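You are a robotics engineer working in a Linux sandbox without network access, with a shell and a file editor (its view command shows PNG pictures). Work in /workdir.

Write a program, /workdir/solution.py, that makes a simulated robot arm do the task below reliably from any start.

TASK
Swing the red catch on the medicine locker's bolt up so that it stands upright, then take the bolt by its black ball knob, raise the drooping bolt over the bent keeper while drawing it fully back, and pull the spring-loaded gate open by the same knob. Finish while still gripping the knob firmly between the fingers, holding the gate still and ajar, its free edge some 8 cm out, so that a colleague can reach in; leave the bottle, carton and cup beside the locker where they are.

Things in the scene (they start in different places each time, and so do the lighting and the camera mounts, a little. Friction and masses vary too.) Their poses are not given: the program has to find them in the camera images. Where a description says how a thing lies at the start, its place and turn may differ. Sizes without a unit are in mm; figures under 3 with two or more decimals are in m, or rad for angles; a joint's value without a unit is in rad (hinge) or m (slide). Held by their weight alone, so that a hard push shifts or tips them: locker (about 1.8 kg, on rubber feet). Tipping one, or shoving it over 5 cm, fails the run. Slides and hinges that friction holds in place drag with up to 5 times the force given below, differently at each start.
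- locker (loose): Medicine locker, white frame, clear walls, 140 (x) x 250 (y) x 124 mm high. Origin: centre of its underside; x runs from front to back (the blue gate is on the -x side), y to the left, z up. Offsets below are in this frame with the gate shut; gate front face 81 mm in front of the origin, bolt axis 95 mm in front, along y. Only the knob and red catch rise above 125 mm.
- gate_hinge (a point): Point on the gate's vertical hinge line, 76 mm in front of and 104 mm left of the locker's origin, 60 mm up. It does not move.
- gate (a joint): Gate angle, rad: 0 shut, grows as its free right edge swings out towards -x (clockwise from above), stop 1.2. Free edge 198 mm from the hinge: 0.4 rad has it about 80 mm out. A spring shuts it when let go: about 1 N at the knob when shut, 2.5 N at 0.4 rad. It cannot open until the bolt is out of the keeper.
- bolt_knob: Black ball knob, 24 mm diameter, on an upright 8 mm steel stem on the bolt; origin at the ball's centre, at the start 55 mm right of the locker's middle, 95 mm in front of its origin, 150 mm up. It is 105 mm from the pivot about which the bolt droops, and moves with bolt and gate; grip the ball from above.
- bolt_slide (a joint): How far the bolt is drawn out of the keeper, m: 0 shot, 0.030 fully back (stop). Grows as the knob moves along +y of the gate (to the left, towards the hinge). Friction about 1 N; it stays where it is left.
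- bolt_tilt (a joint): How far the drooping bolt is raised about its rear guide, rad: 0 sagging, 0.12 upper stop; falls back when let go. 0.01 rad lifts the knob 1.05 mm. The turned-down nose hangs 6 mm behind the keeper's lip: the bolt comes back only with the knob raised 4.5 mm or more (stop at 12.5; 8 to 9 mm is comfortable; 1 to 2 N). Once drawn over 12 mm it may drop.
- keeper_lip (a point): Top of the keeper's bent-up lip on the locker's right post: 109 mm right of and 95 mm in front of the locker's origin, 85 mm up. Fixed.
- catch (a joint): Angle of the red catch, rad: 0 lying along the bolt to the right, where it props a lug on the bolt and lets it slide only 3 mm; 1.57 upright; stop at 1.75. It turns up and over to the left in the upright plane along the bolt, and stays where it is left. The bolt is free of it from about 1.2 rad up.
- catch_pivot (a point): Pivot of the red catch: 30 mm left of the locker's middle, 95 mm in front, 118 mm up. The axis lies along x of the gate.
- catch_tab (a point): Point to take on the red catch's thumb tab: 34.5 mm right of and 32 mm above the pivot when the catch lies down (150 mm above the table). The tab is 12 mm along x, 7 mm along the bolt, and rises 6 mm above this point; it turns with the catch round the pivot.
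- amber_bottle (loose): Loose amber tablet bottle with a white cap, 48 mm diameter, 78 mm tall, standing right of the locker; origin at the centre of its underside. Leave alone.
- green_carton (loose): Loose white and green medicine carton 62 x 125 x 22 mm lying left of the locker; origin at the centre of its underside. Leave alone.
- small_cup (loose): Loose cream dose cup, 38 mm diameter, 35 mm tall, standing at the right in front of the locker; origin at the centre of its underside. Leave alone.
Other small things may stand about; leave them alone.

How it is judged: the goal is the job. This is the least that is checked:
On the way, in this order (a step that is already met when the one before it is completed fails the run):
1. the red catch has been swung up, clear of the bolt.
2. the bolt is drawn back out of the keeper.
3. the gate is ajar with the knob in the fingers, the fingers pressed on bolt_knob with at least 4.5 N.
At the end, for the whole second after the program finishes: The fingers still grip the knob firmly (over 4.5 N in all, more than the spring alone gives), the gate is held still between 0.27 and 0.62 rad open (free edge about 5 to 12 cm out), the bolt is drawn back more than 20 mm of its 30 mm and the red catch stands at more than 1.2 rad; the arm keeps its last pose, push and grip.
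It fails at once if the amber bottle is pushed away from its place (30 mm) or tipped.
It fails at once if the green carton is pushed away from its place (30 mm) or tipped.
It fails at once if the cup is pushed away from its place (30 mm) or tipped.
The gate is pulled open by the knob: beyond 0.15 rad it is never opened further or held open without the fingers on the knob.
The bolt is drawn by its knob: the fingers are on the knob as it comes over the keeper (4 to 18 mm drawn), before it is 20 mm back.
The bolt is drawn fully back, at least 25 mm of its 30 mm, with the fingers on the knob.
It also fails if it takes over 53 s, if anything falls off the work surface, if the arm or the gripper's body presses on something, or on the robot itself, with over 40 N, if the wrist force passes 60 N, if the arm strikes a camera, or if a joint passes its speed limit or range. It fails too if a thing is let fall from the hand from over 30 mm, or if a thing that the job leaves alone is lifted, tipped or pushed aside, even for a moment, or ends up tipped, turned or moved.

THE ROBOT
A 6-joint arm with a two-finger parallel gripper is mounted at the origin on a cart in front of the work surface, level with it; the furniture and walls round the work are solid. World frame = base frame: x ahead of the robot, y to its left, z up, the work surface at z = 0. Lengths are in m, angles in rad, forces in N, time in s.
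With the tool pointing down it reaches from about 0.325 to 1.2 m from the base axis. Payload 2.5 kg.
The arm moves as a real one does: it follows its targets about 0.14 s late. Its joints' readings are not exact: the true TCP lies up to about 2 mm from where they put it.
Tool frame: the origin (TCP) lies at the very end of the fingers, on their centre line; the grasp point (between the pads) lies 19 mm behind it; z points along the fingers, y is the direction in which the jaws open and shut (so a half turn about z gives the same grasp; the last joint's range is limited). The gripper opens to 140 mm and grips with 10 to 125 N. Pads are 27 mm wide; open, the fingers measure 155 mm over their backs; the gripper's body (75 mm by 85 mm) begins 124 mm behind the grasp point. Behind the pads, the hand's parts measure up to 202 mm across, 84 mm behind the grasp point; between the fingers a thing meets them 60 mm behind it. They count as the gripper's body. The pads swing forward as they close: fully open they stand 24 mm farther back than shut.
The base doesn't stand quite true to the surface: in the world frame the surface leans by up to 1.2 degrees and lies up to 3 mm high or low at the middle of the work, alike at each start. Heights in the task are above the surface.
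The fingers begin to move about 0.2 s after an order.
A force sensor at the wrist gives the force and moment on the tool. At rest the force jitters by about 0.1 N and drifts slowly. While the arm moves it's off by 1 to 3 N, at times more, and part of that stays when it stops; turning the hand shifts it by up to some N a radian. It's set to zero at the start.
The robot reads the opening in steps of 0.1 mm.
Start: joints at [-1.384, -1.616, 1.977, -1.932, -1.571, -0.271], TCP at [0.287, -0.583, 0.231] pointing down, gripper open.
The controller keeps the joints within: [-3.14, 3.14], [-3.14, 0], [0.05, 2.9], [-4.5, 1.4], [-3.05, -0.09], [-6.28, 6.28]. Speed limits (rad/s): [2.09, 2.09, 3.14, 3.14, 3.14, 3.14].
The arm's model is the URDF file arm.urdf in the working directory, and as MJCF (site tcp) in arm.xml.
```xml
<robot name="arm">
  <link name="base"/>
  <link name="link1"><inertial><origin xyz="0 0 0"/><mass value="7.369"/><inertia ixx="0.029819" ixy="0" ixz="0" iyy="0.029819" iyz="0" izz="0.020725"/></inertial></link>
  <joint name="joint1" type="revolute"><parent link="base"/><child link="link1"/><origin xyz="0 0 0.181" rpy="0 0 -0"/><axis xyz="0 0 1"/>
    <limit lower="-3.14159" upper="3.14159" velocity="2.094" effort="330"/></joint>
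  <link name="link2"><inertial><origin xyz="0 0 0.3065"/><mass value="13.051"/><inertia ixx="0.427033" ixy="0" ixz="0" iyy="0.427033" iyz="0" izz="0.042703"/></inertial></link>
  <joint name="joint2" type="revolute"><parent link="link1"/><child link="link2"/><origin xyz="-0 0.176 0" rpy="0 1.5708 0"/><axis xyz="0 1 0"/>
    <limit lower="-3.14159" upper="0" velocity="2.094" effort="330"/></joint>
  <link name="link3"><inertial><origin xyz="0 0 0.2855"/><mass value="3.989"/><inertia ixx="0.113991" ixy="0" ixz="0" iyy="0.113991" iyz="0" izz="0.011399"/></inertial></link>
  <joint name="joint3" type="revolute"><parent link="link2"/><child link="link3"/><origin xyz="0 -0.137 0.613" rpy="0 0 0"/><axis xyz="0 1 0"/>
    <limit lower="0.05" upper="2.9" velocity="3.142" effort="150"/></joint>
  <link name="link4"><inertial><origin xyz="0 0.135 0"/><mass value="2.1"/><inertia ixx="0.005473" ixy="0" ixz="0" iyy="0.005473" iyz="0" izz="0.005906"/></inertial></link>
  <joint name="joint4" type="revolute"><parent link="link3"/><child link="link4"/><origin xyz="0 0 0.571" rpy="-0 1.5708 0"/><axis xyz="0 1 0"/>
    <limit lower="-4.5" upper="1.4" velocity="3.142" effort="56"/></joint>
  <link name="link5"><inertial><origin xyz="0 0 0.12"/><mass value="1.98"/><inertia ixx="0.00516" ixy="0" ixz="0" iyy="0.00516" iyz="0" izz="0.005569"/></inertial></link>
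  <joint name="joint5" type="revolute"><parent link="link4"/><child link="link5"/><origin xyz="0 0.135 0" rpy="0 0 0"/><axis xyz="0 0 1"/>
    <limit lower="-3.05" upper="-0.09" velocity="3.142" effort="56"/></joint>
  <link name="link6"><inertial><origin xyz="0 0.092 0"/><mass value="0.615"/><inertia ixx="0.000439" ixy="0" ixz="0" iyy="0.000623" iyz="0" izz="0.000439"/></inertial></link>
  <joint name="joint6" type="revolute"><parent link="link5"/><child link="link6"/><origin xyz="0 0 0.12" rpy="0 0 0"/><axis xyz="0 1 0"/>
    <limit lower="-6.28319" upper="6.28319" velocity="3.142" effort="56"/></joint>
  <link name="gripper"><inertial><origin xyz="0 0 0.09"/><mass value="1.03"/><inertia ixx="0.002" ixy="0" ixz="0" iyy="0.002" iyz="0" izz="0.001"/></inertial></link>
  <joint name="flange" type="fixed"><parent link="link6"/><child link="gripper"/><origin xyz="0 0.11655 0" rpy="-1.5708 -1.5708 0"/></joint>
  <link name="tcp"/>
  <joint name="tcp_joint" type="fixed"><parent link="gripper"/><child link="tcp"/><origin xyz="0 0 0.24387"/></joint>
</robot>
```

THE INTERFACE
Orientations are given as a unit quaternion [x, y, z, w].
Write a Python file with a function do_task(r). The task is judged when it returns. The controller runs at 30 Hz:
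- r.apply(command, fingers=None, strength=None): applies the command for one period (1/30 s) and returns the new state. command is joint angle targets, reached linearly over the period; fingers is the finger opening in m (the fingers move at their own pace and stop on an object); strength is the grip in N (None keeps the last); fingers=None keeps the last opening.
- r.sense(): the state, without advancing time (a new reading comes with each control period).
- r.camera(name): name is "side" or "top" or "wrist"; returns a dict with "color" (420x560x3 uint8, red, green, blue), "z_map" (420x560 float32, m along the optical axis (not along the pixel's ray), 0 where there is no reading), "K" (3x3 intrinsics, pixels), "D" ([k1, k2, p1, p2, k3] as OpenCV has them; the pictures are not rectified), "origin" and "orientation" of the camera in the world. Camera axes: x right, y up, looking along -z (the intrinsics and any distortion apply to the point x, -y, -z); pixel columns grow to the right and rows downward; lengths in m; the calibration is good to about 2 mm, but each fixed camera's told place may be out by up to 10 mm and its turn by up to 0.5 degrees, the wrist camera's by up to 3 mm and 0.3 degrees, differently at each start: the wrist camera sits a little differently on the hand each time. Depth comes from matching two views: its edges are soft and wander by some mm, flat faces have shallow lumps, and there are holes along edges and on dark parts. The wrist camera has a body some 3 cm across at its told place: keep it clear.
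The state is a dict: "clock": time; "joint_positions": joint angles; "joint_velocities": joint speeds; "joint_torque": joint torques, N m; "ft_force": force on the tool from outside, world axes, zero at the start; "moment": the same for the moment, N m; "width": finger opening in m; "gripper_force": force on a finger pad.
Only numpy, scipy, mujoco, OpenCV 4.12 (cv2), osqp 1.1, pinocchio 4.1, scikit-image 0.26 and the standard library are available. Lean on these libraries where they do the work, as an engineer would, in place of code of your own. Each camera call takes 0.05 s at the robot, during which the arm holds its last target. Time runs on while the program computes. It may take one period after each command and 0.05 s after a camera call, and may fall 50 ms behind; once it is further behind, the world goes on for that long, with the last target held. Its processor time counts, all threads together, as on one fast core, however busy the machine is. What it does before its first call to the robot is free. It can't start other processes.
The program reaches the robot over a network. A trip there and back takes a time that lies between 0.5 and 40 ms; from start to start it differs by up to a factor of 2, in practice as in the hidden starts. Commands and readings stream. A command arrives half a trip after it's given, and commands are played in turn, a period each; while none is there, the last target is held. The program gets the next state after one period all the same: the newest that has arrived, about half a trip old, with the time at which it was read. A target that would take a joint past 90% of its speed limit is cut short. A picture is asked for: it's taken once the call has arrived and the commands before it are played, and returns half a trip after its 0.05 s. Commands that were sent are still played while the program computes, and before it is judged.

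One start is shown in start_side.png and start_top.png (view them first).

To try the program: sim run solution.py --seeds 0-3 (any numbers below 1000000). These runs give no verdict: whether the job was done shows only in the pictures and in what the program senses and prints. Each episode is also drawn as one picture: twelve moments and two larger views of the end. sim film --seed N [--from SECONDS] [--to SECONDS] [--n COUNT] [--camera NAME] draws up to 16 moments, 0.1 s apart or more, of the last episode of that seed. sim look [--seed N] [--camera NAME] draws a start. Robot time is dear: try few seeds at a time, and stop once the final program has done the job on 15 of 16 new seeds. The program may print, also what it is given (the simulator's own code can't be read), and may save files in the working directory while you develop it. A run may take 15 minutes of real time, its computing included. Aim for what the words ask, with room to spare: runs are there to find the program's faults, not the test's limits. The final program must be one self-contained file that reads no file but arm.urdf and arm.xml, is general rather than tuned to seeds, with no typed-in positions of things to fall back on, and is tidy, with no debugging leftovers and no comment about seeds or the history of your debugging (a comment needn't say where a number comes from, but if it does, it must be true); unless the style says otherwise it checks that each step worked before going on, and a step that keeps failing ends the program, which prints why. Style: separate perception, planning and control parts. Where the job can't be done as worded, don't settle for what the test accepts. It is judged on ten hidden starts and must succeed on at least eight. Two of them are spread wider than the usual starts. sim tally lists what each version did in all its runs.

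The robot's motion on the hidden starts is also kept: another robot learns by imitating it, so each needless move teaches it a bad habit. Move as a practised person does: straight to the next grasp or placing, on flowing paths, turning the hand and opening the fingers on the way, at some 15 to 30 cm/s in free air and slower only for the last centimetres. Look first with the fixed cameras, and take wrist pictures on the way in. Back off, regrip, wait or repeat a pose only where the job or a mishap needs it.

View /workdir/start_side.png

View /workdir/start_top.png

```bash
cd /workdir; ls -la; cat arm.xml; sim --help; sim run --help; sim look --help; sim film --help; nproc
```

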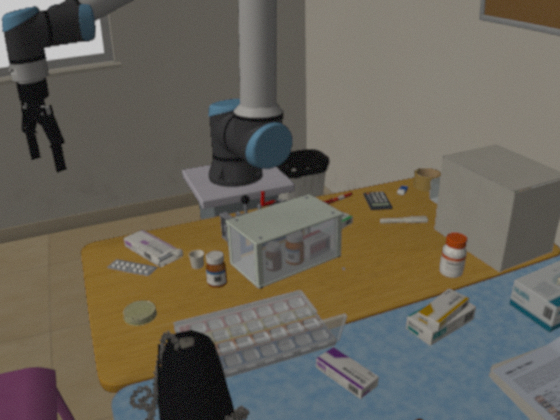

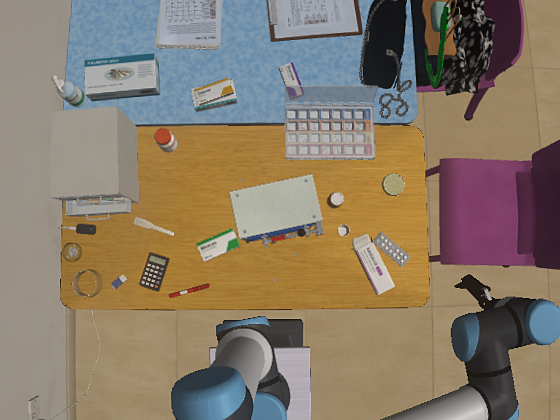

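```text
total 676
drwxr-xr-x  3 agent agent   4096 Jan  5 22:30 .
drwxr-xr-x 23 root  root    4096 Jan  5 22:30 ..
-rw-r--r--  1 agent agent   2862 Jan  1  1970 arm.urdf
-rw-r--r--  1 agent agent   1916 Jan  1  1970 arm.xml
drwxr-xr-x  2 agent agent   4096 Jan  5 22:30 pics
-rw-r--r--  1 agent agent 353715 Jan  1  1970 start_side.png
-rw-r--r--  1 agent agent 313876 Jan  1  1970 start_top.png
<mujoco model="arm">
  <compiler angle="radian" eulerseq="XYZ"/>
  <worldbody>
    <body name="link1" pos="0 0 0.181" euler="0 0 -0">
      <joint name="joint1" axis="0 0 1" range="-3.14159 3.14159" armature="7.39"/>
      <inertial pos="0 0 0" mass="7.369" fullinertia="0.029819 0.029819 0.020725 0 0 0"/>
      <body name="link2" pos="-0 0.176 0" euler="0 1.5708 0">
        <joint name="joint2" axis="0 1 0" range="-3.14159 0" armature="7.4"/>
        <inertial pos="0 0 0.3065" mass="13.051" fullinertia="0.427033 0.427033 0.042703 0 0 0"/>
        <body name="link3" pos="0 -0.137 0.613" euler="0 0 0">
          <joint name="joint3" axis="0 1 0" range="0.05 2.9" armature="2.78"/>
          <inertial pos="0 0 0.2855" mass="3.989" fullinertia="0.113991 0.113991 0.011399 0 0 0"/>
          <body name="link4" pos="0 0 0.571" euler="-0 1.5708 0">
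            <joint name="joint4" axis="0 1 0" range="-4.5 1.4" armature="0.849"/>
            <inertial pos="0 0.135 0" mass="2.1" fullinertia="0.005473 0.005473 0.005906 0 0 0"/>
            <body name="link5" pos="0 0.135 0" euler="0 0 0">
              <joint name="joint5" axis="0 0 1" range="-3.05 -0.09" armature="0.84"/>
              <inertial pos="0 0 0.12" mass="1.98" fullinertia="0.00516 0.00516 0.005569 0 0 0"/>
              <body name="link6" pos="0 0 0.12" euler="0 0 0">
                <joint name="joint6" axis="0 1 0" range="-6.28319 6.28319" armature="0.833"/>
                <inertial pos="0 0.092 0" mass="0.615" fullinertia="0.000439 0.000623 0.000439 0 0 0"/>
                <body name="gripper" pos="0 0.11655 0" euler="-1.5708 -1.5708 0">
                  <inertial pos="0 0 0.090" mass="1.03" diaginertia="0.002 0.002 0.001"/>
                  <site name="tcp" pos="0 0 0.24387"/>
                </body>
              </body>
            </body>
          </body>
        </body>
      </body>
    </body>
  </worldbody>
</mujoco>usage: sim [-h] {run,look,film,tally} ...

positional arguments:
  {run,look,film,tally}

options:
  -h, --help            show this help message and exit
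usage: sim run [-h] [--seeds SEEDS] [--film] program

positional arguments:
  program

options:
  -h, --help     show this help message and exit
  --seeds SEEDS
  --film
usage: sim look [-h] [--seed SEED] [--camera CAMERA]

options:
  -h, --help       show this help message and exit
  --seed SEED
  --camera CAMERA
usage: sim film [-h] [--seed SEED] [--from START] [--to STOP] [--n N]
                [--camera CAMERA]

options:
  -h, --help       show this help message and exit
  --seed SEED
  --from START
  --to STOP
  --n N
  --camera CAMERA
4
```

```bash
cd /workdir; mkdir -p d; cat > grab.py <<'E'
import pickle, os, numpy as np
def do_task(r):
    d={n:r.camera(n) for n in ("top","side","wrist")}
    d['s']=r.sense()
    i=len([f for f in os.listdir('/workdir/d') if f.startswith('g')])
    pickle.dump(d,open(f'/workdir/d/g{i}.pkl','wb'))
    print(i,d['s'])
    for n in ("top","side","wrist"): print(n,{k:v for k,v in d[n].items() if k not in('color','z_map')})
E
sim run grab.py --seeds 0-3; sim look --seed 0; ls pics d
```

```text
seed 0: ran (1.47 s)
  peaks (forces smoothed over 0.04 s; joint_speed as a share of its limit): {'wrist_N': 0.03, 'joint_speed': 0.0}
  printed:
    0 {'clock': 0.175, 'joint_positions': array([-1.38399517, -1.61627907,  1.97738492, -1.93189624, -1.57080651,
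           -0.27103076]), 'joint_velocities': array([ 2.45514338e-05,  8.84606365e-05,  2.00076544e-04, -6.05155876e-04,
            8.58315401e-04, -3.05385194e-04]), 'joint_torque': array([ 3.57429497e-01, -4.05022009e+01, -4.45349442e+01, -4.24979193e+00,
           -4.31131091e-03, -3.80754236e-03]), 'ft_force': array([0.02706994, 0.10802252, 0.06018465]), 'moment': array([-0.0010742 ,  0.00219472,  0.0046594 ]), 'gripper_force': 0.0, 'width': 0.139965}
    top {'K': array([[495.95248616,   0.        , 272.99300647],
           [  0.        , 495.95248616, 218.09003655],
           [  0.        ,   0.        ,   1.        ]]), 'D': array([-0.13887965,  0.        ,  0.        ,  0.        ,  0.        ]), 'origin': array([ 0.41948263, -0.02378795,  1.57690051]), 'orientation': array([ 0.03462171, -0.03780605, -0.70615464,  0.70619945])}
    side {'K': array([[530.75240969,   0.        , 284.20990906],
           [  0.        , 530.75240969, 214.0789526 ],
           [  0.        ,   0.        ,   1.        ]]), 'D': array([-0.17213968,  0.        ,  0.        ,  0.        ,  0.        ]), 'origin': array([ 1.62898093, -0.48699889,  0.71536151]), 'orientation': array([0.42903048, 0.29920955, 0.47179483, 0.70980007])}
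    wrist {'K': array([[333.52930663,   0.        , 281.91225184],
           [  0.        , 333.52930663, 211.1244278 ],
           [  0.        ,   0.        ,   1.        ]]), 'D': array([-0.07882797,  0.        ,  0.        ,  0.        ,  0.        ]), 'origin': array([ 0.29606415, -0.65570561,  0.45585666]), 'orientation': array([ 0.0233601 , -0.10275186,  0.96843446, -0.22590053])}
seed 1: ran (1.49 s)
  peaks (forces smoothed over 0.04 s; joint_speed as a share of its limit): {'wrist_N': 0.03, 'joint_speed': 0.0}
  printed:
    2 {'clock': 0.1833, 'joint_positions': array([-1.38404743, -1.61631002,  1.97738306, -1.93190894, -1.57078728,
           -0.27101538]), 'joint_velocities': array([ 0.00033544,  0.00021839,  0.00051895, -0.00033619, -0.00011938,
            0.00021755]), 'joint_torque': array([  0.283161  , -40.43158717, -44.59856446,  -4.30572726,
            -0.07710595,   0.07238599]), 'ft_force': array([0.06600178, 0.08296924, 0.06551942]), 'moment': array([-0.00379548, -0.00192871, -0.00173586]), 'gripper_force': 0.0, 'width': 0.139965}
    top {'K': array([[495.95248616,   0.        , 272.99300647],
           [  0.        , 495.95248616, 218.09003655],
           [  0.        ,   0.        ,   1.        ]]), 'D': array([-0.13887965,  0.        ,  0.        ,  0.        ,  0.        ]), 'origin': array([ 0.41426927, -0.03299262,  1.56929861]), 'orientation': array([-0.02670193,  0.03041434,  0.71317628, -0.69981538])}
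    side {'K': array([[530.75240969,   0.        , 284.20990906],
           [  0.        , 530.75240969, 214.0789526 ],
           [  0.        ,   0.        ,   1.        ]]), 'D': array([-0.17213968,  0.        ,  0.        ,  0.        ,  0.        ]), 'origin': array([ 1.64680637, -0.48234873,  0.73893138]), 'orientation': array([0.41867714, 0.294682  , 0.48126599, 0.711516  ])}
    wrist {'K': array([[333.52930663,   0.        , 281.91225184],
           [  0.        , 333.52930663, 211.1244278 ],
           [  0.        ,   0.        ,   1.        ]]), 'D': array([-0.07882797,  0.        ,  0.        ,  0.        ,  0.        ]), 'origin': array([ 0.29606198, -0.65570643,  0.45585751]), 'orientation': array([ 0.02336013, -0.10275172,  0.96843442, -0.22590076])}
seed 2: ran (1.47 s)
  peaks (forces smoothed over 0.04 s; joint_speed as a share of its limit): {'wrist_N': 0.03, 'joint_speed': 0.0}
  printed:
    3 {'clock': 0.175, 'joint_positions': array([-1.38398472, -1.61630819,  1.97740282, -1.93189385, -1.57081047,
           -0.27100748]), 'joint_velocities': array([ 3.58509688e-04, -8.80227618e-05,  7.39399231e-04, -2.35528475e-05,
            6.11087110e-04,  4.50774423e-04]), 'joint_torque': array([ 3.19020423e-01, -4.04611615e+01, -4.46327739e+01, -4.25036908e+00,
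           -1.94537873e-02,  7.27198600e-03]), 'ft_force': array([-0.02317472, -0.18569641,  0.12011487]), 'moment': array([0.00468508, 0.00624158, 0.00135255]), 'gripper_force': 0.0, 'width': 0.139965}
    top {'K': array([[495.95248616,   0.        , 272.99300647],
           [  0.        , 495.95248616, 218.09003655],
           [  0.        ,   0.        ,   1.        ]]), 'D': array([-0.13887965,  0.        ,  0.        ,  0.        ,  0.        ]), 'origin': array([ 0.40423362, -0.04232506,  1.60272251]), 'orientation': array([-0.03670624,  0.03520938,  0.71675832, -0.69546421])}
    side {'K': array([[530.75240969,   0.        , 284.20990906],
           [  0.        , 530.75240969, 214.0789526 ],
           [  0.        ,   0.        ,   1.        ]]), 'D': array([-0.17213968,  0.        ,  0.        ,  0.        ,  0.        ]), 'origin': array([ 1.65296856, -0.48495047,  0.73469972]), 'orientation': array([0.42820066, 0.290954  , 0.46838572, 0.71596423])}
    wrist {'K': array([[333.52930663,   0.        , 281.91225184],
           [  0.        , 333.52930663, 211.1244278 ],
           [  0.        ,   0.        ,   1.        ]]), 'D': array([-0.07882797,  0.        ,  0.        ,  0.        ,  0.        ]), 'origin': array([ 0.2960567 , -0.65570876,  0.45585969]), 'orientation': array([ 0.0233601 , -0.10275186,  0.96843446, -0.22590053])}
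seed 3: ran (1.47 s)
  peaks (forces smoothed over 0.04 s; joint_speed as a share of its limit): {'wrist_N': 0.03, 'joint_speed': 0.0}
  printed:
    1 {'clock': 0.175, 'joint_positions': array([-1.3840156 , -1.6163059 ,  1.97740868, -1.93189216, -1.57078829,
           -0.2709972 ]), 'joint_velocities': array([ 0.00034645,  0.00057223,  0.00059676, -0.00071489,  0.00011732,
            0.00031041]), 'joint_torque': array([ 3.53306730e-01, -4.04492264e+01, -4.46486430e+01, -4.18889053e+00,
           -2.29546725e-02, -2.57663951e-02]), 'ft_force': array([-0.20233175,  0.13654261,  0.04060411]), 'moment': array([-0.00018034,  0.00213313,  0.00206996]), 'gripper_force': 0.0, 'width': 0.139965}
    top {'K': array([[495.95248616,   0.        , 272.99300647],
           [  0.        , 495.95248616, 218.09003655],
           [  0.        ,   0.        ,   1.        ]]), 'D': array([-0.13887965,  0.        ,  0.        ,  0.        ,  0.        ]), 'origin': array([ 0.41898526, -0.04252094,  1.59671394]), 'orientation': array([-0.02987467,  0.03190299,  0.71073   , -0.70210581])}
    side {'K': array([[530.75240969,   0.        , 284.20990906],
           [  0.        , 530.75240969, 214.0789526 ],
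           [  0.        ,   0.        ,   1.        ]]), 'D': array([-0.17213968,  0.        ,  0.        ,  0.        ,  0.        ]), 'origin': array([ 1.62859955, -0.48562909,  0.73223256]), 'orientation': array([0.42748806, 0.27787967, 0.47899422, 0.71456377])}
    wrist {'K': array([[333.52930663,   0.        , 281.91225184],
           [  0.        , 333.52930663, 211.1244278 ],
           [  0.        ,   0.        ,   1.        ]]), 'D': array([-0.07882797,  0.        ,  0.        ,  0.        ,  0.        ]), 'origin': array([ 0.29606165, -0.65570599,  0.45585698]), 'orientation': array([ 0.02336012, -0.10275174,  0.96843445, -0.22590064])}
4 run
picture: /workdir/pics/look_1.png
d:
g0.pkl
g1.pkl
g2.pkl
g3.pkl

pics:
look_1.png
```

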